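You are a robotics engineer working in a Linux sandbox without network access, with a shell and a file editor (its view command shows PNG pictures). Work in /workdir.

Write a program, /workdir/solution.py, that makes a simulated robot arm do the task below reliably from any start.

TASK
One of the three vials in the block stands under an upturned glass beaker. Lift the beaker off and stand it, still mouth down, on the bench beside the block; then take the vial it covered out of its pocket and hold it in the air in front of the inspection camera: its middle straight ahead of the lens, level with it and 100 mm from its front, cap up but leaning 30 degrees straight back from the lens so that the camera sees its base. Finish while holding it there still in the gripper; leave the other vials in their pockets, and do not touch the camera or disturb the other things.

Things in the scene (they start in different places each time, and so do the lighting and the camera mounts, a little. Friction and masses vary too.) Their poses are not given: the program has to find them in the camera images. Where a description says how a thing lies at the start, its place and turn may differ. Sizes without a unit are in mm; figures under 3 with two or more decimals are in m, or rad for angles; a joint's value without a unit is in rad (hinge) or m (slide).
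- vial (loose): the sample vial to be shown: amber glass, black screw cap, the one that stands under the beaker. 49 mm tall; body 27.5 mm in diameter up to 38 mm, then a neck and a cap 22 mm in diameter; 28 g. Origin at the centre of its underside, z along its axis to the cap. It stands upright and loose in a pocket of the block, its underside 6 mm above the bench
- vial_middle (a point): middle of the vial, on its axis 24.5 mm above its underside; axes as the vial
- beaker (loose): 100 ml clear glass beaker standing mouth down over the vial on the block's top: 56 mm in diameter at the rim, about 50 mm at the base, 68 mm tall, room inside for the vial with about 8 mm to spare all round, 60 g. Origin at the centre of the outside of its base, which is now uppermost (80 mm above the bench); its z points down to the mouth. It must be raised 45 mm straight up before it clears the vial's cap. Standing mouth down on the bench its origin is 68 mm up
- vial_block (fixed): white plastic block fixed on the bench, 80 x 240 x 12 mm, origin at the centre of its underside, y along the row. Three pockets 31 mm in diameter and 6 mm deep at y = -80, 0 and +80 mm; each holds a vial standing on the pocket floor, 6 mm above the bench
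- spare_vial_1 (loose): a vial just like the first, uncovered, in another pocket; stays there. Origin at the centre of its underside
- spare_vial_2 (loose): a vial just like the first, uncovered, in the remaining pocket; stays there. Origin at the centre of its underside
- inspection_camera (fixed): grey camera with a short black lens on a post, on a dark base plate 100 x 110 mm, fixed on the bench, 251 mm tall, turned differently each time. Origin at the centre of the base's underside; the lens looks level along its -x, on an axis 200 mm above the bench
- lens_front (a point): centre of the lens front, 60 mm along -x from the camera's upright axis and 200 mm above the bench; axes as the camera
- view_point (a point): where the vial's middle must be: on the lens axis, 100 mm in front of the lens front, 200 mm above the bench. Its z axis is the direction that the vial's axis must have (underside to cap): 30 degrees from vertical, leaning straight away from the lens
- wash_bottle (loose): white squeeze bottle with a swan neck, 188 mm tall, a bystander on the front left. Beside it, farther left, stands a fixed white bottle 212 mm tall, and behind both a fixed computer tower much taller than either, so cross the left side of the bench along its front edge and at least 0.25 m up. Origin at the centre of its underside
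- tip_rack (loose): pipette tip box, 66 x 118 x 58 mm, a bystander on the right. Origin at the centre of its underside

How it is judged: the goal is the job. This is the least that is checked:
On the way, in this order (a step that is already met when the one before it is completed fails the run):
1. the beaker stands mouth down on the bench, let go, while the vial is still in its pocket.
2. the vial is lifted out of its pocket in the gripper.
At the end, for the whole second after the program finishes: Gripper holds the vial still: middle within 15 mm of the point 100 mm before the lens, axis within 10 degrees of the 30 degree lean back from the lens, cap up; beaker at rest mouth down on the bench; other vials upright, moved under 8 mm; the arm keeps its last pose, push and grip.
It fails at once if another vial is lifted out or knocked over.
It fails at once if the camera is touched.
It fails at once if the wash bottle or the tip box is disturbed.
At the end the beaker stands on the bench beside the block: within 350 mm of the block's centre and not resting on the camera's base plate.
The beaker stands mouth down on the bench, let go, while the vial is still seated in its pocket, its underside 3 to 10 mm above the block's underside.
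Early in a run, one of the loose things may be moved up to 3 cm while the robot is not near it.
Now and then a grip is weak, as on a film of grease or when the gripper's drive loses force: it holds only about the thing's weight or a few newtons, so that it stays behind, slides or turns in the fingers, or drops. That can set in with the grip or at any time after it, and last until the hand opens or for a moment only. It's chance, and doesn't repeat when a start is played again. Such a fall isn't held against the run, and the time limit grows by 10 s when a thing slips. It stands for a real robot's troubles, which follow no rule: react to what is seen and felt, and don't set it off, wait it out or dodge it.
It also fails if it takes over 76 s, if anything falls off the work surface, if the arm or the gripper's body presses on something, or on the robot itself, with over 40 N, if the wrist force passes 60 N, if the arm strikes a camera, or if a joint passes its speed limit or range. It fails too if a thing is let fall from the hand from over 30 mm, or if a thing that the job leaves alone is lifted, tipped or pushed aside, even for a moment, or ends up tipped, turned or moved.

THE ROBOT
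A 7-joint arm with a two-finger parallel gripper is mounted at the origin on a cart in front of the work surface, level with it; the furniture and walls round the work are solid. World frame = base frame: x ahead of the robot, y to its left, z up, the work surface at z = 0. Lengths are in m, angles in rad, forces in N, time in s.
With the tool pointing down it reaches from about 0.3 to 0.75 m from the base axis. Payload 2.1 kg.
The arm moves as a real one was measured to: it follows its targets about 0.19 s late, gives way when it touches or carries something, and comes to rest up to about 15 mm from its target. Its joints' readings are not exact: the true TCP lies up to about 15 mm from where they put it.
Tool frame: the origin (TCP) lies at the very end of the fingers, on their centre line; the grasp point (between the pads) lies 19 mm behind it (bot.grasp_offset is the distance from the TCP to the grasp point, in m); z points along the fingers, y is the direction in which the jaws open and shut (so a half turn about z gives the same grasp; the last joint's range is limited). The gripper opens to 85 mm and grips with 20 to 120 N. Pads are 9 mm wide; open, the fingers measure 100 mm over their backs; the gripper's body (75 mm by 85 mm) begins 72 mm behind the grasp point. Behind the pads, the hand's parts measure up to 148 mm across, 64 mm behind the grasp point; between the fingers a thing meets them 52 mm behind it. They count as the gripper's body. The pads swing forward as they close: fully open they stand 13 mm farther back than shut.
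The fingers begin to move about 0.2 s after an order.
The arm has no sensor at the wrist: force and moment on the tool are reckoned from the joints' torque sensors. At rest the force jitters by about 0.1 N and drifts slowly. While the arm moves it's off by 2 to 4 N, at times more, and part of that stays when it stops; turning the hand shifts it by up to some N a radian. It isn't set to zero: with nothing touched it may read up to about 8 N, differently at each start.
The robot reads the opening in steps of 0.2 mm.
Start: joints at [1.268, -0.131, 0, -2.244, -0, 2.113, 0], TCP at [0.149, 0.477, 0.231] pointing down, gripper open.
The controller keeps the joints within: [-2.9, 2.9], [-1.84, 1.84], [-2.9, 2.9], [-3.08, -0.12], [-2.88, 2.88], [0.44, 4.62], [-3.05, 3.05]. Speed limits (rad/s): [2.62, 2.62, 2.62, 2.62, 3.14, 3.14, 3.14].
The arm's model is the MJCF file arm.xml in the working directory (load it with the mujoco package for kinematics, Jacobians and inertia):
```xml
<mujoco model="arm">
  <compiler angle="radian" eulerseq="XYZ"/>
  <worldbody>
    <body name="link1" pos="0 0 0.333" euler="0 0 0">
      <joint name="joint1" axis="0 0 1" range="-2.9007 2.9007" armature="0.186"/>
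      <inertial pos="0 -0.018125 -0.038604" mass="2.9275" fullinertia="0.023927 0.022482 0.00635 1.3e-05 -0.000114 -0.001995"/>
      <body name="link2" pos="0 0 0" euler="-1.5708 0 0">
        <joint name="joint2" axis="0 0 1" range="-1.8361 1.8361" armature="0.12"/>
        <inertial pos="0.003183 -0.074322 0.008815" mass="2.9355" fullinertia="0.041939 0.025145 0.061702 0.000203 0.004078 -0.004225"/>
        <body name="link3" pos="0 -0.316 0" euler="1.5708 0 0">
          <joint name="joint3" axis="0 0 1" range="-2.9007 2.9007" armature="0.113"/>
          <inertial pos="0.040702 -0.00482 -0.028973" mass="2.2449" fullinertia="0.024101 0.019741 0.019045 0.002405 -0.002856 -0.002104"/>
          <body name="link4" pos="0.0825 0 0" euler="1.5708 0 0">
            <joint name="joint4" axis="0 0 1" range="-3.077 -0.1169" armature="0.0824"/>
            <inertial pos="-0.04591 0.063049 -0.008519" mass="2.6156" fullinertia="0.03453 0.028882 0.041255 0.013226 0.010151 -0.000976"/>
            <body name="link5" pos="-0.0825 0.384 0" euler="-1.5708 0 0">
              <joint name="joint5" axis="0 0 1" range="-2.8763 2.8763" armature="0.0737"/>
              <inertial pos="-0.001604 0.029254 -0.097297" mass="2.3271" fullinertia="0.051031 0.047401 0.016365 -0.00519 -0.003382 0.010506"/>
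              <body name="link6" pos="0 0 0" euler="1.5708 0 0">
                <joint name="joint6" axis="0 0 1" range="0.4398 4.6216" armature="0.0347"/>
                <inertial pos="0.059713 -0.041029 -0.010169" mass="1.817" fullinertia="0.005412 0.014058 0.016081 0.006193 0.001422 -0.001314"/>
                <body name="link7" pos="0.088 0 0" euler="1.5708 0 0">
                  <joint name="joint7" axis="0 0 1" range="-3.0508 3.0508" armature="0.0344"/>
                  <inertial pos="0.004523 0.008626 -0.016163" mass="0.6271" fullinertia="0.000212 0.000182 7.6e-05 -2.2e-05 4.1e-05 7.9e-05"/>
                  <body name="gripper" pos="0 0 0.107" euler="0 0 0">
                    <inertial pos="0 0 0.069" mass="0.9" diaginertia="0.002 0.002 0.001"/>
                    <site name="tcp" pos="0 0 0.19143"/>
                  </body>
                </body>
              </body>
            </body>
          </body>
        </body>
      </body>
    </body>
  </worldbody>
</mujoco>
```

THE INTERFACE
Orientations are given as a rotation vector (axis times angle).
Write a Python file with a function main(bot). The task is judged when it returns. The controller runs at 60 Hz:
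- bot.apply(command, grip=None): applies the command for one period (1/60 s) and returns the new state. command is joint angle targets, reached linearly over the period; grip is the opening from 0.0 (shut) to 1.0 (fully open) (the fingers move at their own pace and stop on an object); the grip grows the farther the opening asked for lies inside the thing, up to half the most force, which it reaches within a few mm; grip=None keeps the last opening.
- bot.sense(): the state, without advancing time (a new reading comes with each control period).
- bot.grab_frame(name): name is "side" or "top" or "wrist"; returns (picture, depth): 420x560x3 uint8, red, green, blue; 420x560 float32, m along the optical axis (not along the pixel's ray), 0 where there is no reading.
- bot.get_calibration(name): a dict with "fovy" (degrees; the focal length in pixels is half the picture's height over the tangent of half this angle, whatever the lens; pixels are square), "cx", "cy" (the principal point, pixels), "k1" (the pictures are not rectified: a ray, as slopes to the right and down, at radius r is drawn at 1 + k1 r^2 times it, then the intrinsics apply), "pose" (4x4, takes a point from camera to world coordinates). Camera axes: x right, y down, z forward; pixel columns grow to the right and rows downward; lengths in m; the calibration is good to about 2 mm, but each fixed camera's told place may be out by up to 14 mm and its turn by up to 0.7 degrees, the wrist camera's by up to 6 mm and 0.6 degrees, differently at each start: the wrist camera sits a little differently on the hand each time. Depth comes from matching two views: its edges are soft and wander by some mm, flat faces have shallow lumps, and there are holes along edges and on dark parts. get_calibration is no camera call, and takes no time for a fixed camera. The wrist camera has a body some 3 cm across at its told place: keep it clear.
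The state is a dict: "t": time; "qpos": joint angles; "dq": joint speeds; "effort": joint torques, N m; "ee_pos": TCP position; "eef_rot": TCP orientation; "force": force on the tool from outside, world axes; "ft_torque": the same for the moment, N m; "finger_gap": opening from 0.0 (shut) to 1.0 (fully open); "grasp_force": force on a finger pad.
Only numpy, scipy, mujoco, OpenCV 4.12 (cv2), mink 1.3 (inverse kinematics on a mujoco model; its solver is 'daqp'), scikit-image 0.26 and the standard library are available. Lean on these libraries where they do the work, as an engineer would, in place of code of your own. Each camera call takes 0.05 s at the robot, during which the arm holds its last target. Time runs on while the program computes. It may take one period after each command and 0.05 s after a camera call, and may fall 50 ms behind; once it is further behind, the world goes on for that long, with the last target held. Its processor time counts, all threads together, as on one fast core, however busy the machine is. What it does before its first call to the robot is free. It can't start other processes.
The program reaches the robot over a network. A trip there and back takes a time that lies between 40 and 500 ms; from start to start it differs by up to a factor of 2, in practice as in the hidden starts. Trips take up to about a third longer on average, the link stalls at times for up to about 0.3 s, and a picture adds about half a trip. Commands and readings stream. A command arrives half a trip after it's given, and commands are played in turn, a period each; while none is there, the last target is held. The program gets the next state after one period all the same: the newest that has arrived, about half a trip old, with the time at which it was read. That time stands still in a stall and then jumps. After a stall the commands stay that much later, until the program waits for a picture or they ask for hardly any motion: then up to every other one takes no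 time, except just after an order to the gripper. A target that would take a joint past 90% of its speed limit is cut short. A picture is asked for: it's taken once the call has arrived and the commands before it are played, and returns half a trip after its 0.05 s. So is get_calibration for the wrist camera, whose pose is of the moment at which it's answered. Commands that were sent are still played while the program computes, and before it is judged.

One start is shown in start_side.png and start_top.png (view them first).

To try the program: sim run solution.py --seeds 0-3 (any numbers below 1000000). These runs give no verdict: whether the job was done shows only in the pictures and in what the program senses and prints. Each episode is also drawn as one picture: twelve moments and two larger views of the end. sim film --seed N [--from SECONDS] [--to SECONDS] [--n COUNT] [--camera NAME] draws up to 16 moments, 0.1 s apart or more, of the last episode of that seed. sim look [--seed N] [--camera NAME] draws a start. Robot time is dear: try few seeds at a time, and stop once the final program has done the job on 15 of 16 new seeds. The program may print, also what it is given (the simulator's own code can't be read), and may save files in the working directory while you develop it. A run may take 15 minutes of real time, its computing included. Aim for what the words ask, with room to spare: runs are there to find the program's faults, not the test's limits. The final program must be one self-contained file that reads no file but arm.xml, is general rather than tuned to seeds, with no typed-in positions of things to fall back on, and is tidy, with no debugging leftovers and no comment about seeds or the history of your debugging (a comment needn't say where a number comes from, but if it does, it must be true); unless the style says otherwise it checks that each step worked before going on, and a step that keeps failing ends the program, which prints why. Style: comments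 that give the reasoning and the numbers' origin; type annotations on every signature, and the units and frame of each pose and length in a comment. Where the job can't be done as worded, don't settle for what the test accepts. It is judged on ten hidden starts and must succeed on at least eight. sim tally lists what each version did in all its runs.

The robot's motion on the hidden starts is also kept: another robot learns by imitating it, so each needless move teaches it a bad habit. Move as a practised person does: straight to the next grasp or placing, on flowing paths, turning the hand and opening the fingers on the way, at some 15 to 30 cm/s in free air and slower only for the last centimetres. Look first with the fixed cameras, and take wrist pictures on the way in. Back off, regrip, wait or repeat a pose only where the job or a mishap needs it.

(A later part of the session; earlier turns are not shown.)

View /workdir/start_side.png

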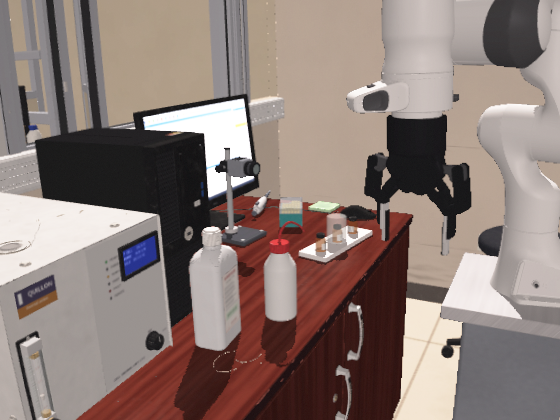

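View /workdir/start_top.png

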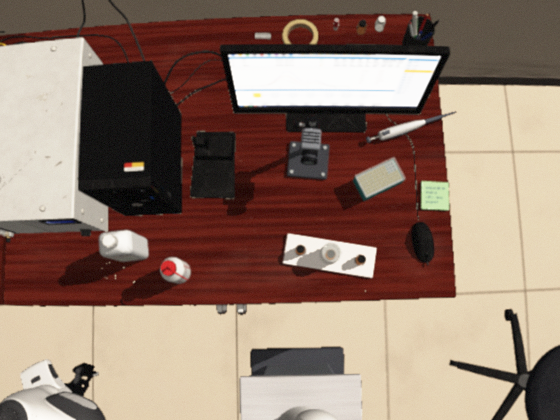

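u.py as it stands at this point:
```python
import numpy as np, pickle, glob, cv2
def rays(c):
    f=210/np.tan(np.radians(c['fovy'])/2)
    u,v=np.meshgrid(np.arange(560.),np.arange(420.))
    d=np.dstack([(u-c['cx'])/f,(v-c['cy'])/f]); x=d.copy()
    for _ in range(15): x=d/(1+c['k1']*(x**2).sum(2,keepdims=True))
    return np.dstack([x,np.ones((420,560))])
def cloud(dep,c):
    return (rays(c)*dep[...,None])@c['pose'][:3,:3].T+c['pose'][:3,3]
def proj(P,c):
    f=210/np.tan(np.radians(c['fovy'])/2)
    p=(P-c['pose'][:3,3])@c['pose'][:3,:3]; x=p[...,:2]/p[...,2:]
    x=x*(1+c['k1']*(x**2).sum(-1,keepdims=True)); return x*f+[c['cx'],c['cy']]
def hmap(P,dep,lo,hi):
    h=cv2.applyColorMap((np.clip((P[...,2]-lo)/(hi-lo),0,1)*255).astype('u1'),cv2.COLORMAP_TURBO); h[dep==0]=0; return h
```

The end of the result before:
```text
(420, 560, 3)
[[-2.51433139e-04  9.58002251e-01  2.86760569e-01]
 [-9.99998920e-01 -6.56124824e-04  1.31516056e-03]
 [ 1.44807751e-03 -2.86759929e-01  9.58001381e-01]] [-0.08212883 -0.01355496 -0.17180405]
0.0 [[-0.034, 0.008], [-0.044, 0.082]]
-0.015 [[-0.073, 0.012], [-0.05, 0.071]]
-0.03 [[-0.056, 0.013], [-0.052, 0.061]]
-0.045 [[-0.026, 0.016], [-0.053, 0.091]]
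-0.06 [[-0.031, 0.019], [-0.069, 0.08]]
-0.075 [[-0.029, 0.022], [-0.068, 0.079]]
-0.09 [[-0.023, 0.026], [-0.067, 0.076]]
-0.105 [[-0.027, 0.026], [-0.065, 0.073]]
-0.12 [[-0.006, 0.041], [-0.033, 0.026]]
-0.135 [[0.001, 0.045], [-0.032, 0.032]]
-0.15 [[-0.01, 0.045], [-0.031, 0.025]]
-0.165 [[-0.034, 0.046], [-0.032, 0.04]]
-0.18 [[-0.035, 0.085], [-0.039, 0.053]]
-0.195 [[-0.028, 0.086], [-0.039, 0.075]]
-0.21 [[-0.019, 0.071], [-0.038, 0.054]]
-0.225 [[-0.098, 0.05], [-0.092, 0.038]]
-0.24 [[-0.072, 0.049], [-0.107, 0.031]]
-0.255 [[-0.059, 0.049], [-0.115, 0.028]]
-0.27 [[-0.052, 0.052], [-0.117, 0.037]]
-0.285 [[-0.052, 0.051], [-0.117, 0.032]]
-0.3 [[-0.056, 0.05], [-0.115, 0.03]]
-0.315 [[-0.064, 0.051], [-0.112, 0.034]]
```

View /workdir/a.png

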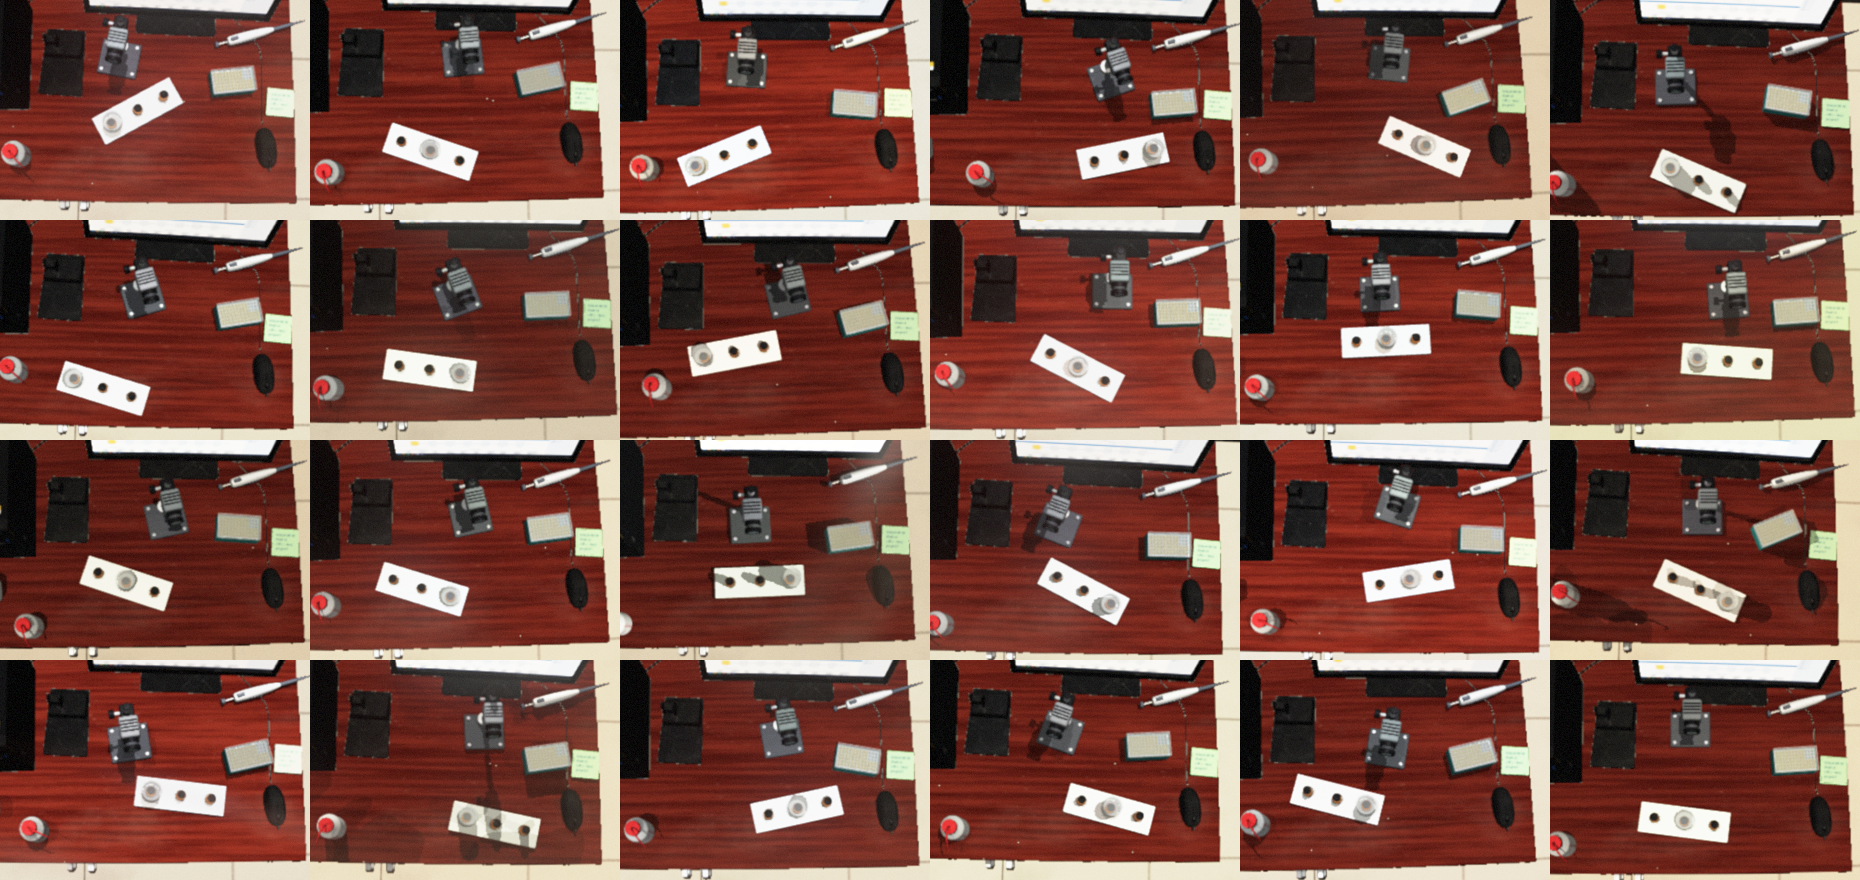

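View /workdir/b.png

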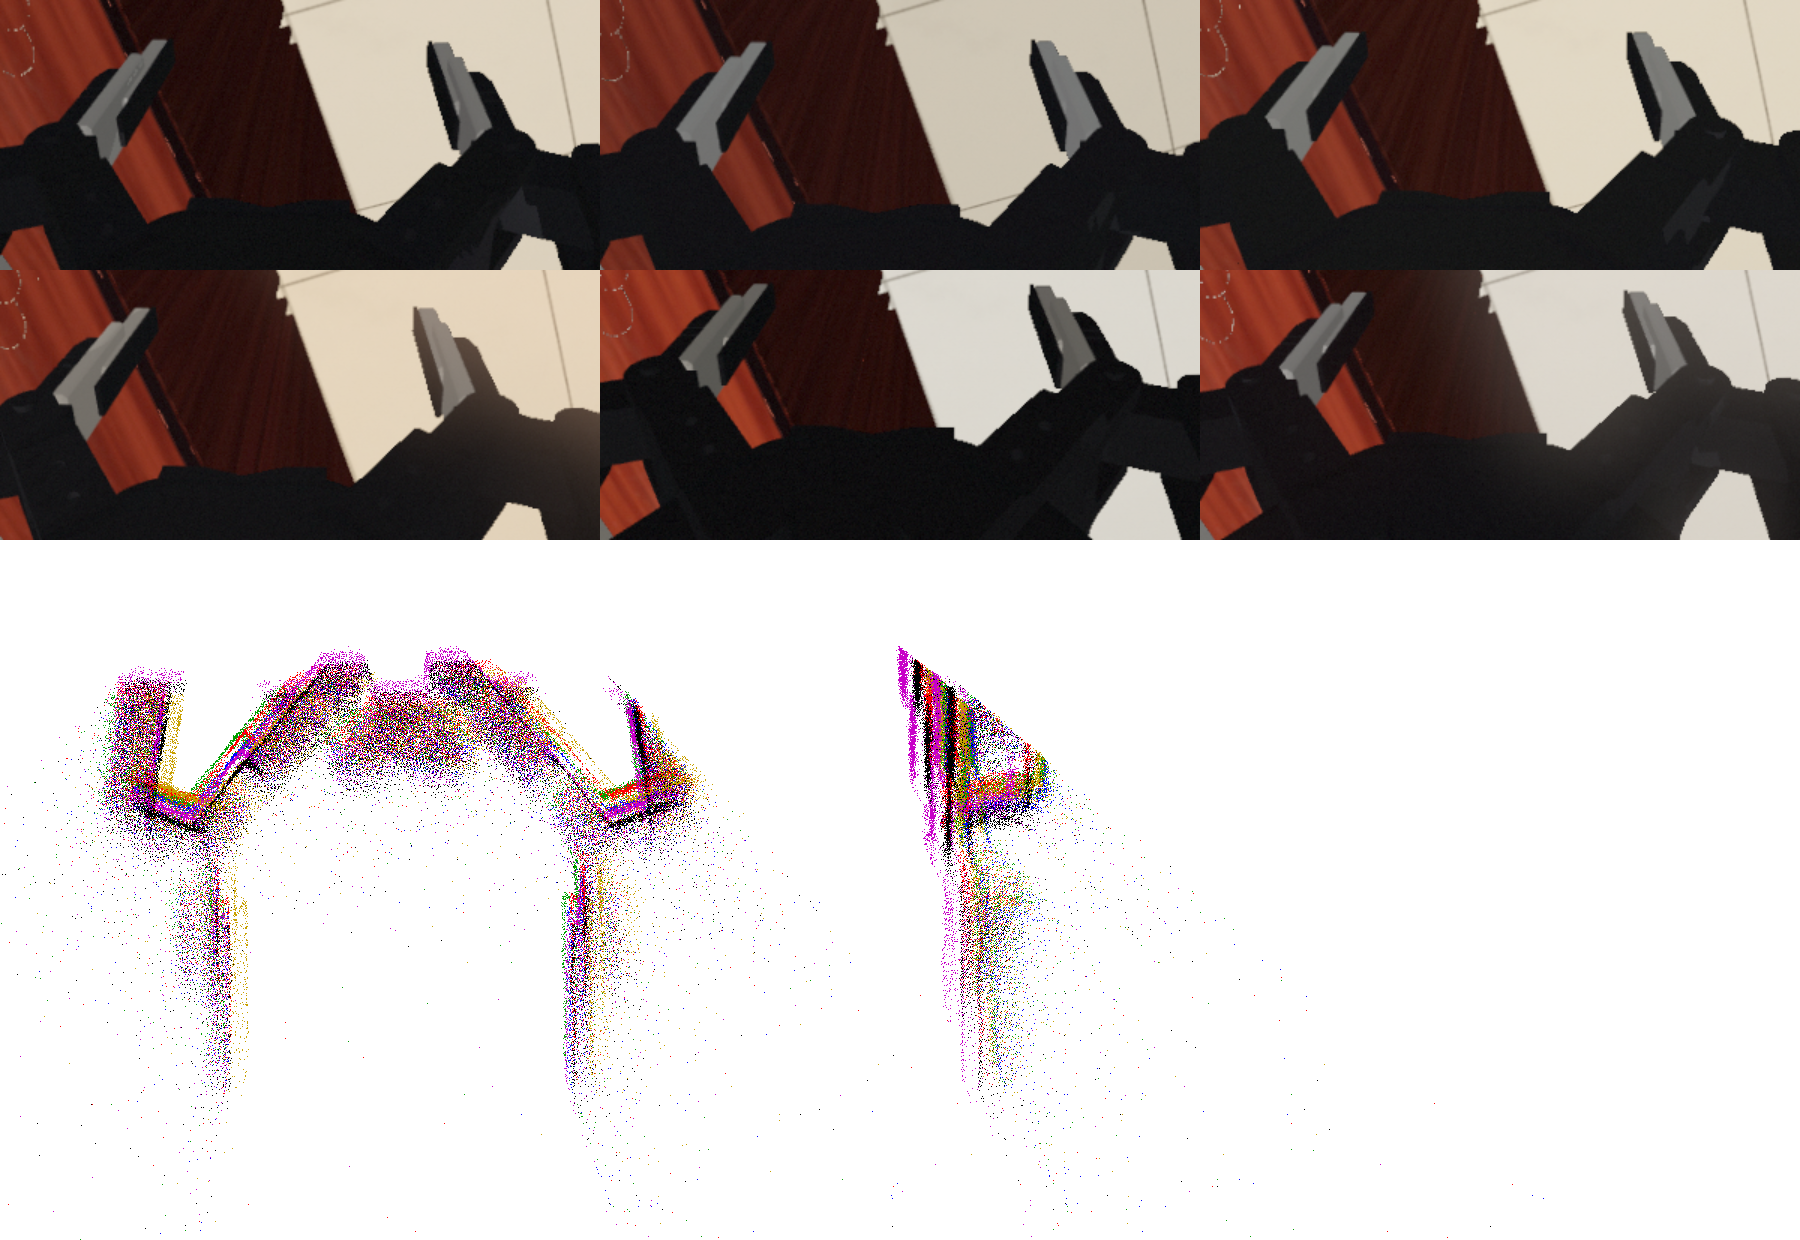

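```bash
cd /workdir; cat > ex.py <<'E'
import numpy as np, pickle, time, mujoco, mink, cv2, sys
sys.path.insert(0,'/workdir')
from scipy.spatial.transform import Rotation as R
from scipy import ndimage as ni
def rays(c):
    f=210/np.tan(np.radians(c['fovy'])/2)
    u,v=np.meshgrid(np.arange(560.),np.arange(420.))
    d=np.dstack([(u-c['cx'])/f,(v-c['cy'])/f]); x=d.copy()
    for _ in range(5): x=d/(1+c['k1']*(x**2).sum(2,keepdims=True))
    return np.dstack([x,np.ones((420,560))])
def cloud(dep,c):
    return (rays(c)*dep[...,None])@c['pose'][:3,:3].T+c['pose'][:3,3]
def find(im,dep,c):
    P=cloud(dep,c); z0=np.median(P[...,2][abs(P[...,2])<.03]); h=P[...,2]-z0
    l,n=ni.label((im[...,1]>110)&(abs(h-.012)<.012)&(P[...,0]>.33)); k=np.bincount(l.ravel())[1:].argmax()+1
    p=P[l==k][:,:2]; ctr=np.array(cv2.minAreaRect(p.astype('f4'))[0]); ax=np.linalg.svd(p-p.mean(0),full_matrices=False)[2][0]
    b=max([ctr+ax*s for s in(-.08,0,.08)],key=lambda q:np.median(h[np.linalg.norm(P[...,:2]-q,axis=2)<.02]))
    m=(abs(h-.22)<.03)&(abs(P[...,0]-.7)<.11)&(abs(P[...,1])<.18)
    return b,np.median(P[m],0)
def main(bot):
    m=mujoco.MjModel.from_xml_path('arm.xml'); cf=mink.Configuration(m)
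    ft=mink.FrameTask('tcp','site',1.,.5,lm_damping=1e-3); pt=mink.PostureTask(m,[0,0,.02,0,0,0,0]); pt.set_target(np.zeros(7))
    L=[];F=[]
    s=bot.sense(); cf.update(s['qpos'])
    def snap(n):
        F.append((n,*bot.grab_frame(n),bot.get_calibration(n),bot.sense(),len(L))); return F[-1][1:4]
    b,cam=find(*snap('top')); snap('wrist'); print(b,cam)
    cur=[s['ee_pos'],R.from_rotvec(s['eef_rot'])]
    def step(g=None): L.append((cf.q.copy(),bot.apply(cf.q.copy(),g)))
    def mv(p,tilt,T,w=1.0,g=None):
        r=R.from_euler('y',-tilt,degrees=True)*R.from_rotvec([np.pi,0,0]); p=np.array(p); dr=(r*cur[1].inv()).as_rotvec()
        for u in np.linspace(0,1,int(T*60)):
            a=u**3*(10-15*u+6*u*u)
            ft.set_target(mink.SE3.from_rotation_and_translation(mink.SO3.from_matrix((R.from_rotvec(dr*a)*cur[1]).as_matrix()),cur[0]+(p-cur[0])*a))
            for _ in range(2): cf.integrate_inplace(mink.solve_ik(cf,[ft,pt],1.,'daqp',1e-6),1.)
            step(g)
        cur[:]=p,r
        for _ in range(int(w*60)): step()
    t=20 if np.linalg.norm(b-cam[:2])<.17 else 0
    mv([.36,.15,.28],0,1.6,0)
    mv([b[0]-.02,b[1],.17],t,1.5); snap('wrist')
    mv([*b,.11],t,.7); snap('wrist')
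    mv([b[0]-.005,b[1]+.005,.11],t,.4,.8,.6); snap('wrist')
    mv([b[0]-.005,b[1]+.005,.17],t,.7,.8,.33)
    mv([cam[0]-.18,cam[1],.2],30,1.2); snap('wrist'); snap('side'); snap('top')
    pickle.dump((L,F),open(f"d/e_{b[0]:.3f}.pkl","wb"))
E
sim run ex.py --seeds 1-3; ls d
```

```text
seed 1: ran (14.83 s, 0.07 s of it while the program computed)
  peaks (forces smoothed over 0.04 s; joint_speed as a share of its limit): {'wrist_N': 1.53, 'joint_speed': 0.41}
  printed:
    [0.49435851 0.01396668] [0.68626526 0.02921301 0.21481984]
seed 2: ran (14.25 s, 0.06 s of it while the program computed)
  peaks (forces smoothed over 0.04 s; joint_speed as a share of its limit): {'wrist_N': 1.6, 'joint_speed': 0.42}
  printed:
    [ 0.51667094 -0.07518367] [ 0.70969214 -0.01362156  0.23135857]
seed 3: ran (15.06 s, 0.05 s of it while the program computed)
  peaks (forces smoothed over 0.04 s; joint_speed as a share of its limit): {'wrist_N': 1.6, 'joint_speed': 0.42}
  printed:
    [ 0.59664203 -0.00423269] [ 0.7054187  -0.05652381  0.22949879]
seed 1 drawn, picture: /workdir/pics/film_9_1.png
seed 2 drawn, picture: /workdir/pics/film_9_2.png
seed 3 drawn, picture: /workdir/pics/film_9_3.png
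3 run
e_0.494.pkl
e_0.517.pkl
e_0.597.pkl
g_1799188558.404.pkl
g_1799188558.524.pkl
g_1799188558.694.pkl
g_1799188558.800.pkl
g_1799188564.812.pkl
g_1799188565.173.pkl
```

```bash
cd /workdir; python -c "import matplotlib" ; cat > v4.py <<'E'
from u import *
rows=[]
for f in sorted(glob.glob('d/e_*')):
    L,F=pickle.load(open(f,'rb'))
    rows.append(np.hstack([F[i][1][...,::-1] for i in (2,3,5)]))
    if f!='d/e_0.517.pkl':rows.append(np.hstack([hmap(cloud(*F[i][2:4]),F[i][2],-.02,.12 if i<5 else .25) for i in (2,3,5)]))
cv2.imwrite('a.png',np.vstack(rows))
can=np.full((1400,1800,3),255,'u1')
for f,col in zip(sorted(glob.glob('d/e_*')),[(255,0,0),(0,150,0),(0,0,255)]):
    L,F=pickle.load(open(f,'rb'))
    c=np.array([l[0] for l in L]);q=np.array([l[1]['qpos'] for l in L]);t=np.array([l[1]['t'] for l in L])
    print(np.round(np.diff(t)[:80]*60,1))
    for fr in F[2:6]: print(fr[4]['t'],((q-c)[fr[5]-1]*1000).round(1),((fr[4]['qpos']-c[fr[5]-1])*1000).round(1),fr[4]['force'].round(1),fr[4]['finger_gap'])
    for j in range(7):
        cv2.line(can,(0,100+200*j),(1800,100+200*j),(0,0,0))
        cv2.polylines(can,[np.c_[np.arange(len(t))*2.5,100+200*j-np.clip((q-c)[:,j]*4000,-99,99)].astype('i4')],0,col)
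cv2.imwrite('b.png',can)
E
python v4.py
```

View /workdir/a.png

View /workdir/b.png

View /workdir/pics/film_9_3.png

```text
[1.  1.  1.5 1.  1.  0.5 1.  1.  1.5 1.  1.  1.  1.  0.5 0.5 1.  1.  1.
 2.  1.  1.  1.  1.  1.  1.  1.  1.  1.  1.  1.  1.  1.  1.  1.  0.5 1.
 1.5 1.  1.  1.  1.  1.  1.  1.  1.  1.  0.5 0.  0.  3.5 1.  1.  1.  1.
 1.  1.  1.  1.  1.  1.  1.  1.  1.  1.  1.  1.  1.  1.  1.  1.  1.  1.
 1.  1.  1.  1.  1.  0.5 1.  1.5]
5.1667 [ 12.2  -4.1 -11.5  -8.2   0.   -7.7  17.5] [ 12.3  -4.1 -11.5  -8.2  -0.   -7.7  17.5] [-7.2 -0.5 -1.5] 1.000983606557377
7.2667 [ 13.4   0.1 -11.5  -5.    0.   -6.4  18.7] [ 13.5   0.1 -11.5  -5.    0.   -6.4  18.7] [-7.1 -0.9 -1.1] 1.000983606557377
8.8667 [  2.9  12.7  -5.8  11.3   0.  -10.1   8.2] [  3.   12.7  -5.8  11.3  -0.  -10.1   8.2] [-5.8 -2.4 -0. ] 0.6001873536299765
12.9583 [  1.8  24.2  -1.7  20.9  24.8 -19.8 -29.3] [  1.8  24.2  -1.7  20.9  24.8 -19.9 -29.3] [-5.3 -3.3 -3.6] 0.3303044496487119
[1.  1.  1.  1.  1.  1.  1.  1.  1.  1.  0.5 1.  1.5 0.5 1.5 1.  1.  1.
 1.  1.  1.  1.  1.  1.  1.  1.  1.  1.  1.  1.  0.  1.  2.  1.  1.  1.
 1.  1.  1.  1.  1.  0.5 1.  1.5 1.  1.  1.  1.  1.  1.  1.  1.  1.  0.5
 1.  1.  1.5 1.  1.  1.  1.  1.  1.  1.  1.  1.  1.  1.  1.  1.  1.  0.5
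 1.  1.5 1.  1.  1.  1.  1.  1. ]
4.95 [ 10.6  -2.9 -10.1  -8.1   0.   -5.4  16.8] [ 10.6  -2.9 -10.1  -8.1   0.   -5.4  16.8] [-2.5 -1.7 -0.3] 1.000983606557377
6.9667 [ 4.8 -0.1 -6.9 -5.3  0.  -5.8 11.1] [ 4.8 -0.1 -6.9 -5.3 -0.  -5.8 11.1] [-2.4 -1.2 -1.7] 1.000983606557377
8.475 [ -3.4  14.4  -1.4  14.4   0.  -11.    2.9] [ -3.3  14.4  -1.5  14.4   0.  -11.    2.9] [-2.2 -2.1 -1.9] 0.6001873536299765
12.4917 [ -9.2  24.7   0.2  22.1 -18.2 -20.   -8.8] [ -9.2  24.6   0.2  22.1 -18.2 -20.   -8.8] [-1.4 -2.5 -2.3] 0.3303044496487119
[0.5 1.  1.5 1.  1.  1.5 1.  0.5 1.  1.  1.  1.  1.  0.5 1.  1.  1.  1.5
 1.  0.5 1.5 1.  1.5 1.  0.5 1.  1.  1.  1.  1.  1.  1.  1.  1.  0.5 1.
 2.  1.  1.  0.5 1.  1.  1.  1.  1.  1.5 0.5 1.  1.  1.  1.  1.  1.5 1.
 1.  1.  0.5 1.  1.5 0.5 0.5 1.  1.5 1.  1.  1.  1.  0.5 1.  1.5 1.  0.5
 0.5 1.  2.  0.5 1.  1.5 1.5 1. ]
5.1917 [  9.8  -3.5 -11.8  -6.4 -26.3 -13.2  30.3] [  9.8  -3.5 -11.9  -6.4 -26.3 -13.2  30.3] [-1.1 -0.9  0.6] 1.000983606557377
7.3167 [  8.9  -2.3 -11.7  -5.4 -26.8 -11.5  31.4] [  8.9  -2.2 -11.7  -5.4 -26.9 -11.6  31.4] [ 0.  -0.3  1.7] 1.000983606557377
8.95 [  0.8   9.6  -5.7  11.8 -15.2 -16.9  12.5] [  0.8   9.6  -5.7  11.8 -15.3 -16.9  12.6] [ 0.8 -1.7  1.7] 0.6001873536299765
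13.1167 [  3.   22.8  -5.7  20.9 -26.2 -20.   30.5] [  3.   22.8  -5.7  20.9 -26.2 -20.   30.5] [ 2.3 -0.9 -0.7] 0.3303044496487119
Traceback (most recent call last):
  File "<string>", line 1, in <module>
    import matplotlib
ModuleNotFoundError: No module named 'matplotlib'
```

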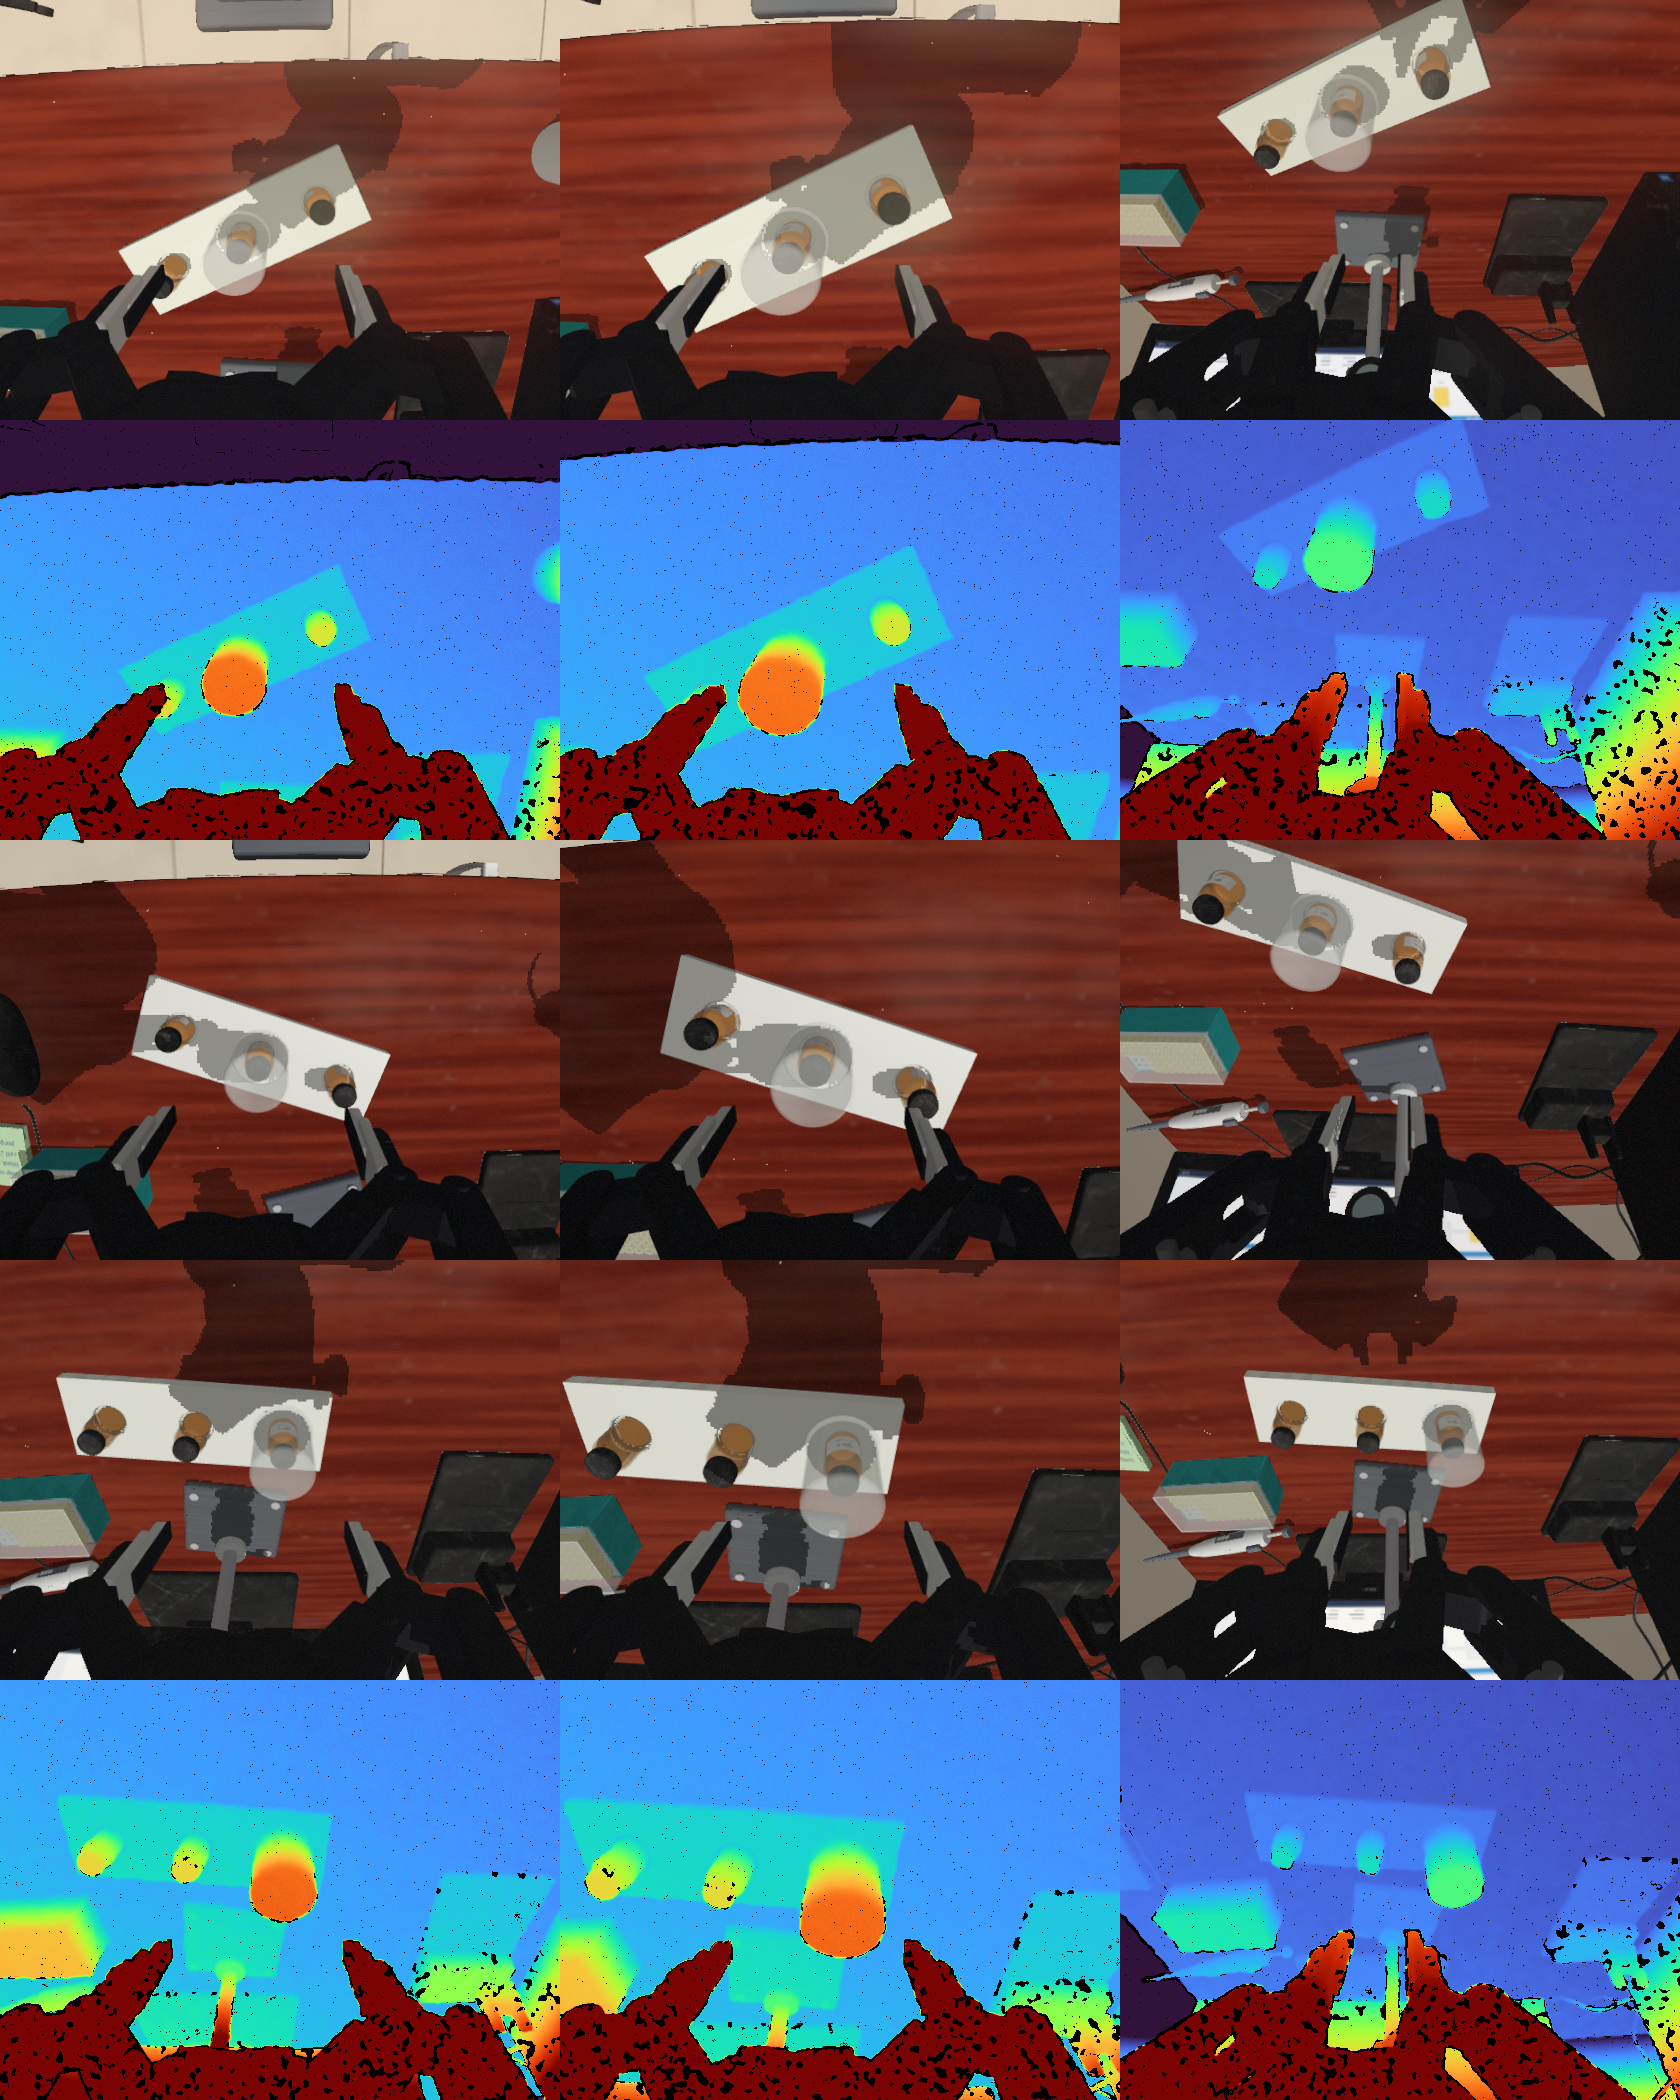

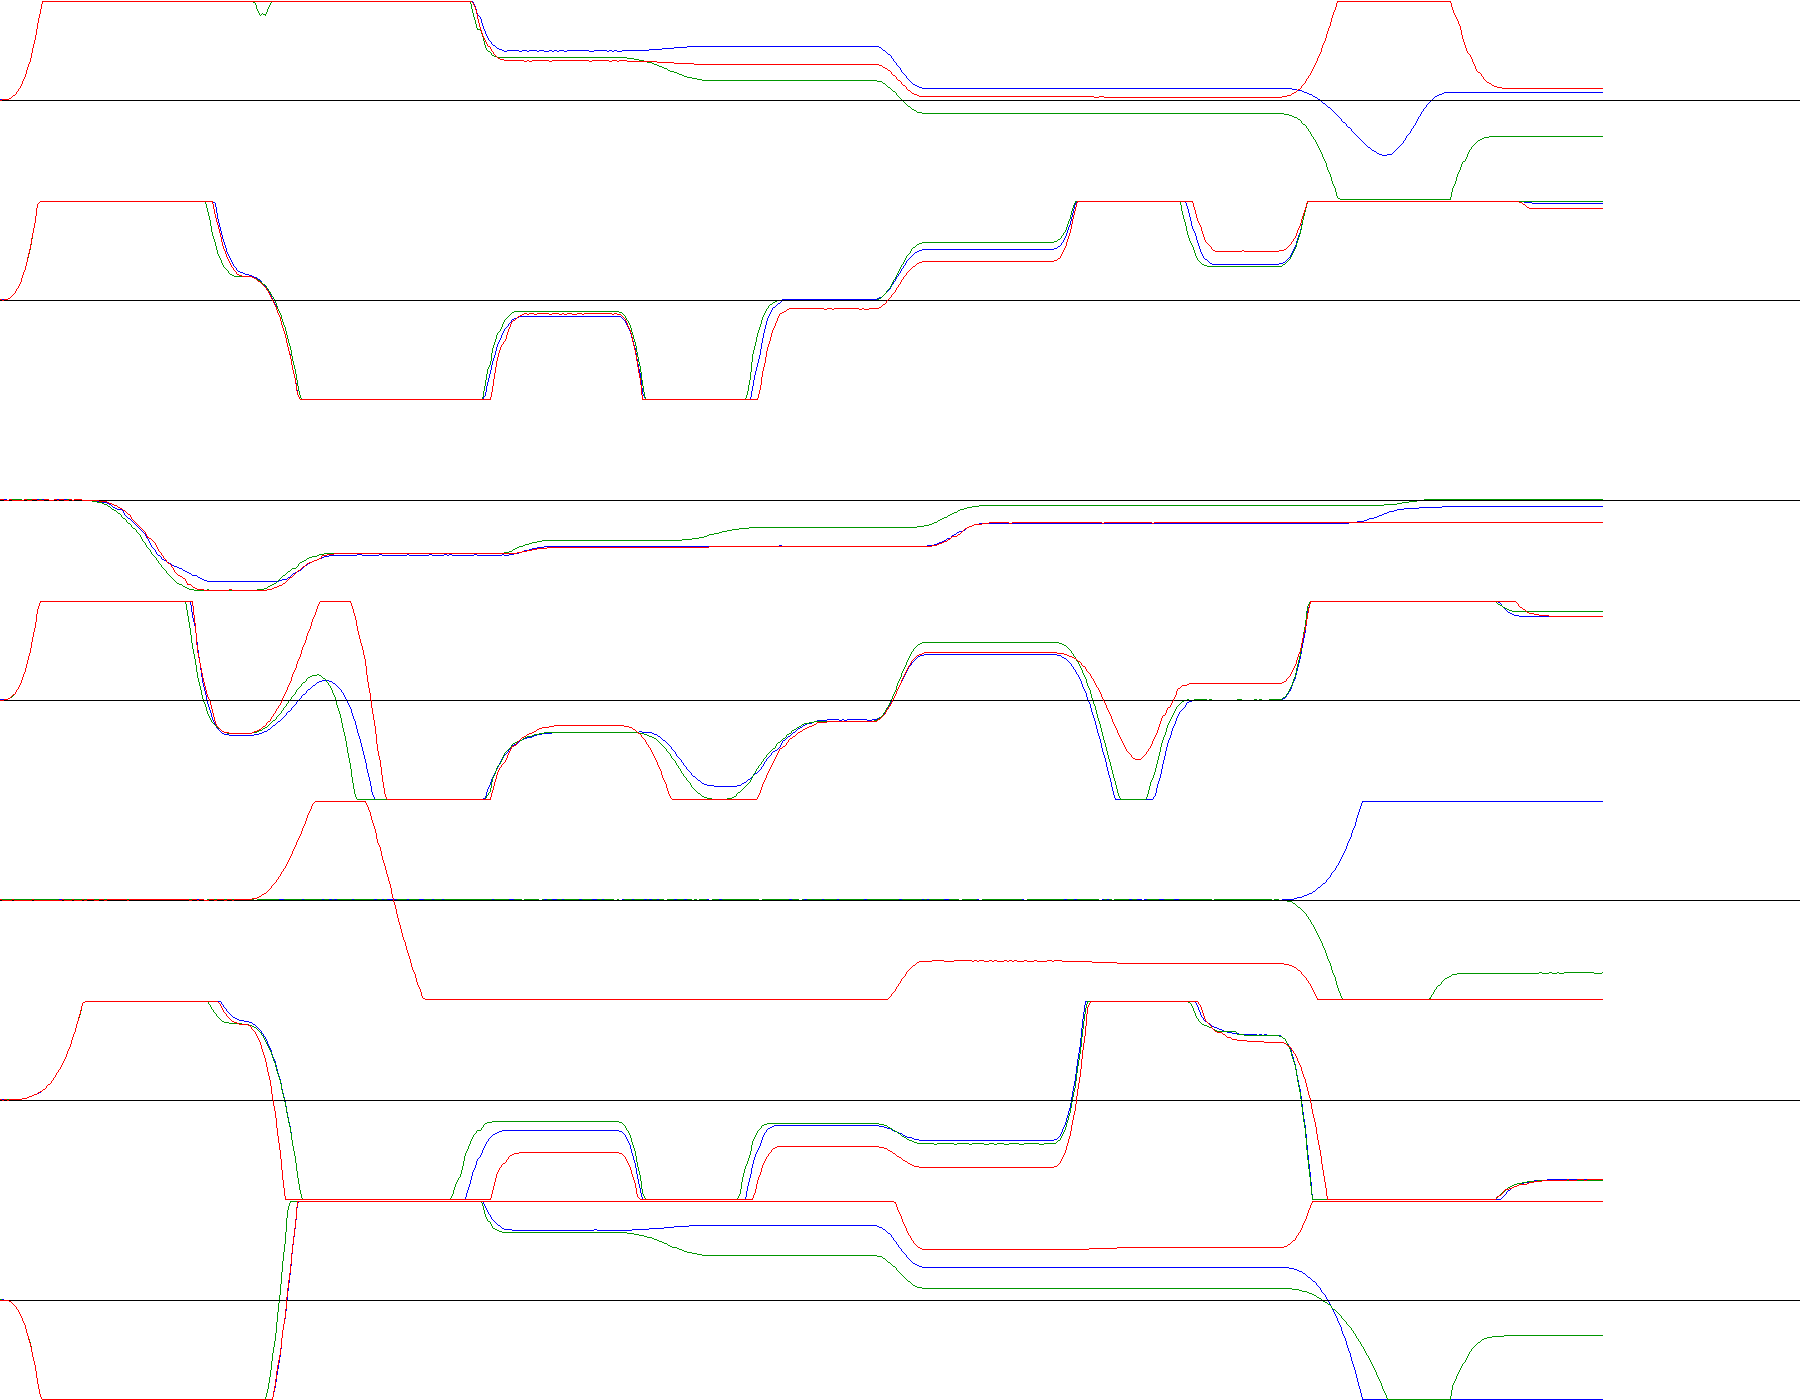

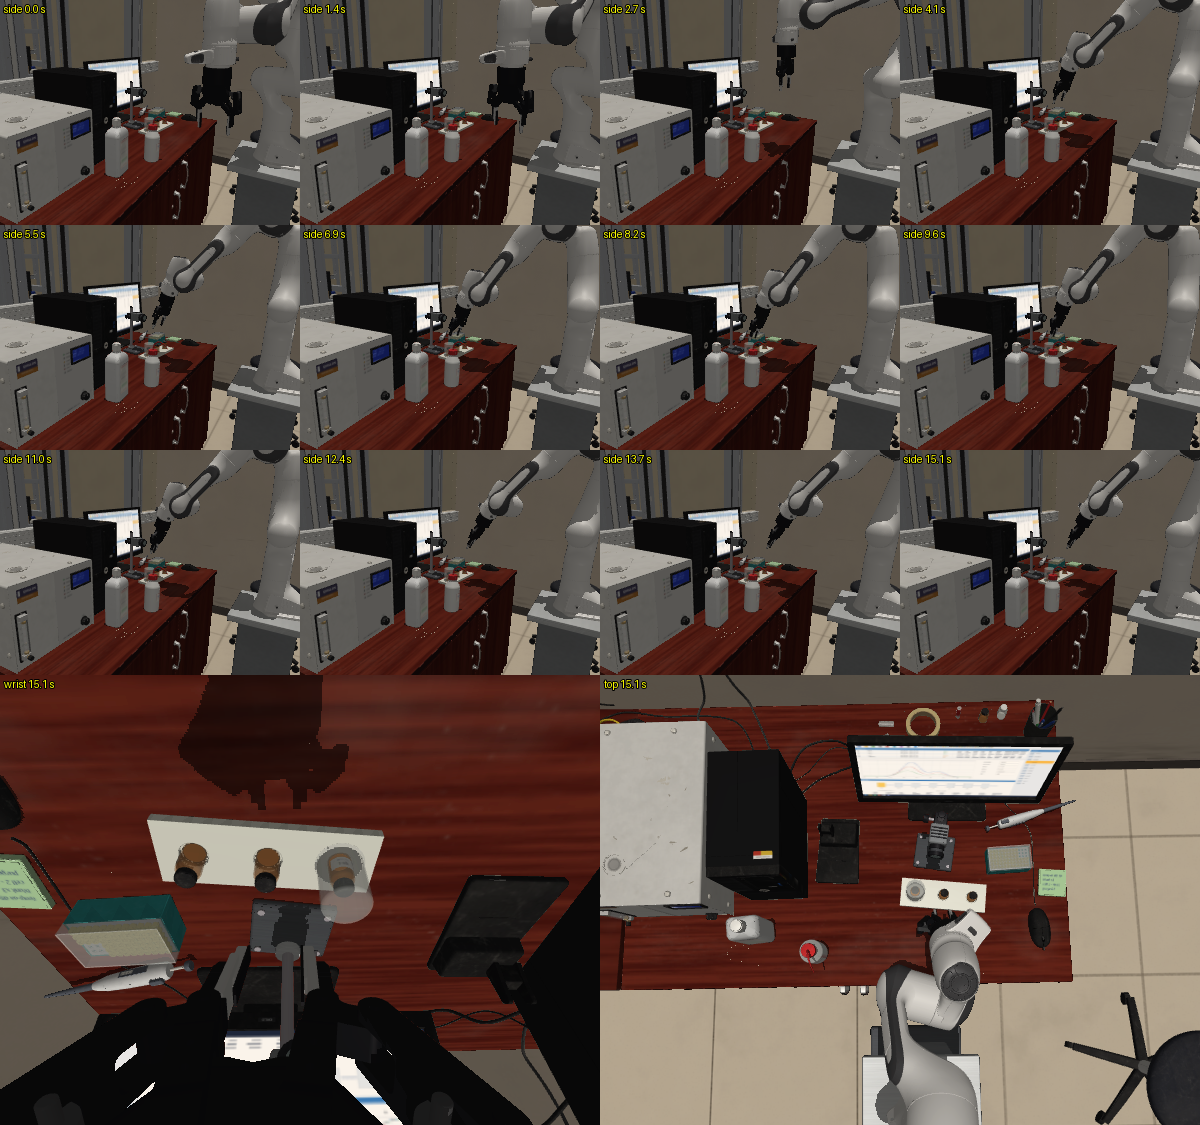

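```bash
cd /workdir; cat > id.py <<'E'
from u import *
import mujoco
from scipy.ndimage import gaussian_filter1d as g
np.set_printoptions(suppress=True,linewidth=200,precision=3)
m=mujoco.MjModel.from_xml_path('arm.xml');d=mujoco.MjData(m)
for f in sorted(glob.glob('d/e_*')):
    L,F=pickle.load(open(f,'rb'))
    c=np.array([l[0] for l in L]);G=lambda k:np.array([l[1][k] for l in L]);q=G('qpos');t=G('t');dq=G('dq')
    cuts=sorted({fr[5] for fr in F})
    print(f,[ (fr[4]['t']) for fr in F[:2]],t[0])
    ts=np.zeros(len(t))
    for a,b in zip(cuts,cuts[1:]): k=np.arange(b-a)/60; ts[a:b]=k+np.percentile(t[a:b]-k,80)
    dd=g(dq,1.5,axis=0,order=1)*60
    for j in range(7):
        best=[]
        for dl in np.arange(0.1,.32,.02):
            e=np.interp(t-dl,ts,c[:,j])-q[:,j]; mk=abs(dq[:,j])>.015
            A=np.c_[dq[:,j],dd[:,j],np.sign(dq[:,j]),np.ones(len(t))][mk]
            x=np.linalg.lstsq(A,e[mk])[0]; best.append((np.std(A@x-e[mk])*1000,dl,*(x*1000)))
        print(j+1,np.array(min(best)),np.array(best[3]))
    print(G('finger_gap')[cuts[2]:cuts[2]+60:2])
    print(G('force')[::25].T.round(1))
E
python id.py
```

```text
d/e_0.494.pkl [0.1833, 0.675] 0.6833
1 [ 6.176  0.3   61.593 -1.637  5.387  0.254] [  7.735   0.16  189.177  15.575   7.621  -2.699]
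2 [  7.22    0.3   128.514   2.41    6.271 -13.734] [ 10.668   0.16  224.782  26.03   15.456 -12.689]
3 [  4.926   0.3   131.939  17.157  -2.548  12.4  ] [  4.926   0.16  131.943  17.157  -2.548  12.4  ]
4 [  9.386   0.26  160.698   5.7     9.972  -5.283] [ 10.779   0.16  233.768  23.863  12.538  -8.425]
5 [  0.391   0.22  113.574   3.055  11.843 -11.843] [  0.875   0.16  149.538  11.047  13.614 -13.614]
6 [ 6.873  0.3   58.162 -2.016  9.048 -0.319] [  8.189   0.16  185.414  13.639  11.474   0.615]
7 [  9.185   0.22  136.419   0.277  20.031   5.361] [  9.582   0.16  196.709   7.91   19.038   5.652]
[1.001 1.001 1.001 1.001 1.001 1.001 1.001 1.001 1.001 1.001 0.983 0.959 0.872 0.814 0.755 0.697 0.653 0.604 0.6   0.6   0.6   0.6   0.6   0.6   0.6   0.6   0.6   0.6   0.6   0.6  ]
[[-0.2 -0.9 -1.7 -2.6 -4.3 -6.6 -6.3 -4.3 -6.8 -7.1 -7.2 -7.8 -4.9 -7.3 -7.1 -6.8 -5.7 -5.7 -6.  -6.5 -5.7 -5.7 -5.8 -5.5 -5.1 -5.3]
 [-2.2 -2.   0.4 -0.6 -0.9  0.8 -0.1 -0.2 -0.4 -0.5 -0.5 -0.8 -1.4 -1.1 -1.  -1.1 -2.4 -2.4 -2.3 -1.6 -1.8 -1.9 -1.3 -2.4 -3.1 -3.2]
 [-0.5 -0.5 -0.7  0.4 -1.1 -1.4  0.5 -0.8 -0.2 -1.4 -1.4  0.4  0.8 -1.  -1.  -1.1 -0.2 -0.1 -1.4 -0.  -1.7 -1.6 -1.6 -2.6 -3.8 -3.6]]
d/e_0.517.pkl [0.15, 0.5167] 0.5333
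1 [  3.964   0.12  163.91   15.152  12.755  -4.068] [  4.118   0.16  131.721   9.17   10.54   -2.672]
2 [  6.728   0.3    82.756  -1.113   7.271 -13.378] [  8.169   0.16  197.454  18.869  13.233 -12.428]
3 [ 4.756  0.12  70.98  36.649 -1.454 12.747] [ 4.756  0.16  70.981 36.648 -1.454 12.747]
4 [  8.349   0.22  159.153   6.202  10.676  -5.451] [  8.878   0.16  205.501  16.379  12.524  -6.993]
5 [ 0.146  0.18  92.812  1.78   9.427  9.427] [  0.171   0.16  109.414   3.844   9.523   9.523]
6 [ 8.325  0.3   16.348 -3.387  7.87  -0.082] [  8.975   0.16  152.791   8.089   9.028  -0.119]
7 [  9.918   0.2   120.442   0.472  14.277   3.253] [ 10.003   0.16  159.667   5.52   14.141   3.278]
[1.001 1.001 1.001 1.001 1.001 1.001 1.001 1.001 1.001 0.993 0.945 0.886 0.828 0.769 0.711 0.653 0.608 0.602 0.6   0.6   0.6   0.6   0.6   0.6   0.6   0.6   0.6   0.6   0.6   0.6  ]
[[-0.1 -1.  -0.8 -1.6 -2.3 -3.2 -2.2 -1.8 -2.9 -2.6 -2.6 -3.  -2.  -2.5 -2.4 -2.1 -2.3 -2.2 -1.8 -2.2 -1.9 -1.9 -1.7 -1.1 -1.4 -1.5]
 [ 0.   0.6  1.6 -0.3 -1.7  0.4 -0.7 -0.6 -0.9 -1.8 -1.7 -1.1 -1.9 -1.  -1.2 -1.4 -2.1 -2.1 -1.1 -1.6 -2.1 -2.1 -2.4 -2.9 -2.7 -2.4]
 [-1.8 -1.5 -2.8 -3.1 -1.  -1.2 -1.4 -2.  -0.1 -0.4 -0.4  1.5 -0.4 -1.6 -1.7 -1.7 -1.9 -1.9 -3.7 -2.4 -2.3 -2.4 -2.1 -2.4 -1.9 -2.3]]
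d/e_0.597.pkl [0.2, 0.6667] 0.6833
1 [ 3.072  0.26  95.761  3.342  4.451 -4.451] [  4.612   0.16  186.314  17.182   5.846  -5.846]
2 [  9.887   0.3   131.965   4.401   8.881 -15.587] [ 13.235   0.16  220.813  28.138  21.091 -13.476]
3 [  3.636   0.3   -31.897  34.505   2.659  12.715] [  3.636   0.16  -31.897  34.505   2.659  12.715]
4 [  9.873   0.3   204.563   2.032   2.707  -1.405] [ 14.551   0.16  300.248  27.682   5.964  -5.441]
5 [  3.995   0.3   115.139   0.777  13.591   7.976] [ 10.026   0.16  212.97   18.251  18.386  10.781]
6 [  9.093   0.22  128.567   7.101  16.657   4.211] [  9.854   0.16  178.938  15.261  17.787   5.299]
7 [ 13.853   0.24  134.042   1.065  24.614  -1.922] [ 14.782   0.16  202.523  12.295  26.829  -2.3  ]
[1.001 1.001 1.001 1.001 1.001 1.001 1.001 1.001 1.001 1.001 1.001 1.001 0.93  0.886 0.828 0.785 0.711 0.667 0.624 0.6   0.6   0.6   0.6   0.6   0.6   0.6   0.6   0.6   0.6   0.6  ]
[[ 0.9  0.5 -0.9  0.5  0.3 -0.1 -0.3 -0.2  0.3 -1.2 -1.2 -1.   1.1  0.2  0.   0.2  0.9  0.8  0.5  1.   1.3  1.2  2.8  1.8  2.2  2.4]
 [ 0.7  0.9  0.7 -0.2 -0.8 -0.8 -0.2 -0.5 -0.  -1.1 -0.9 -1.1 -0.1 -0.6 -0.3 -0.7 -1.7 -1.6 -1.3 -1.4 -1.2 -1.1 -0.2 -0.5 -0.6 -1. ]
 [ 1.7  1.8 -0.5 -0.3 -0.4 -0.7  1.2  0.7  0.4  0.6  0.5  2.   1.1  1.8  1.7  1.3  1.7  1.6  0.2  0.   0.5  0.4  0.6 -0.4 -0.6 -0.6]]
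```

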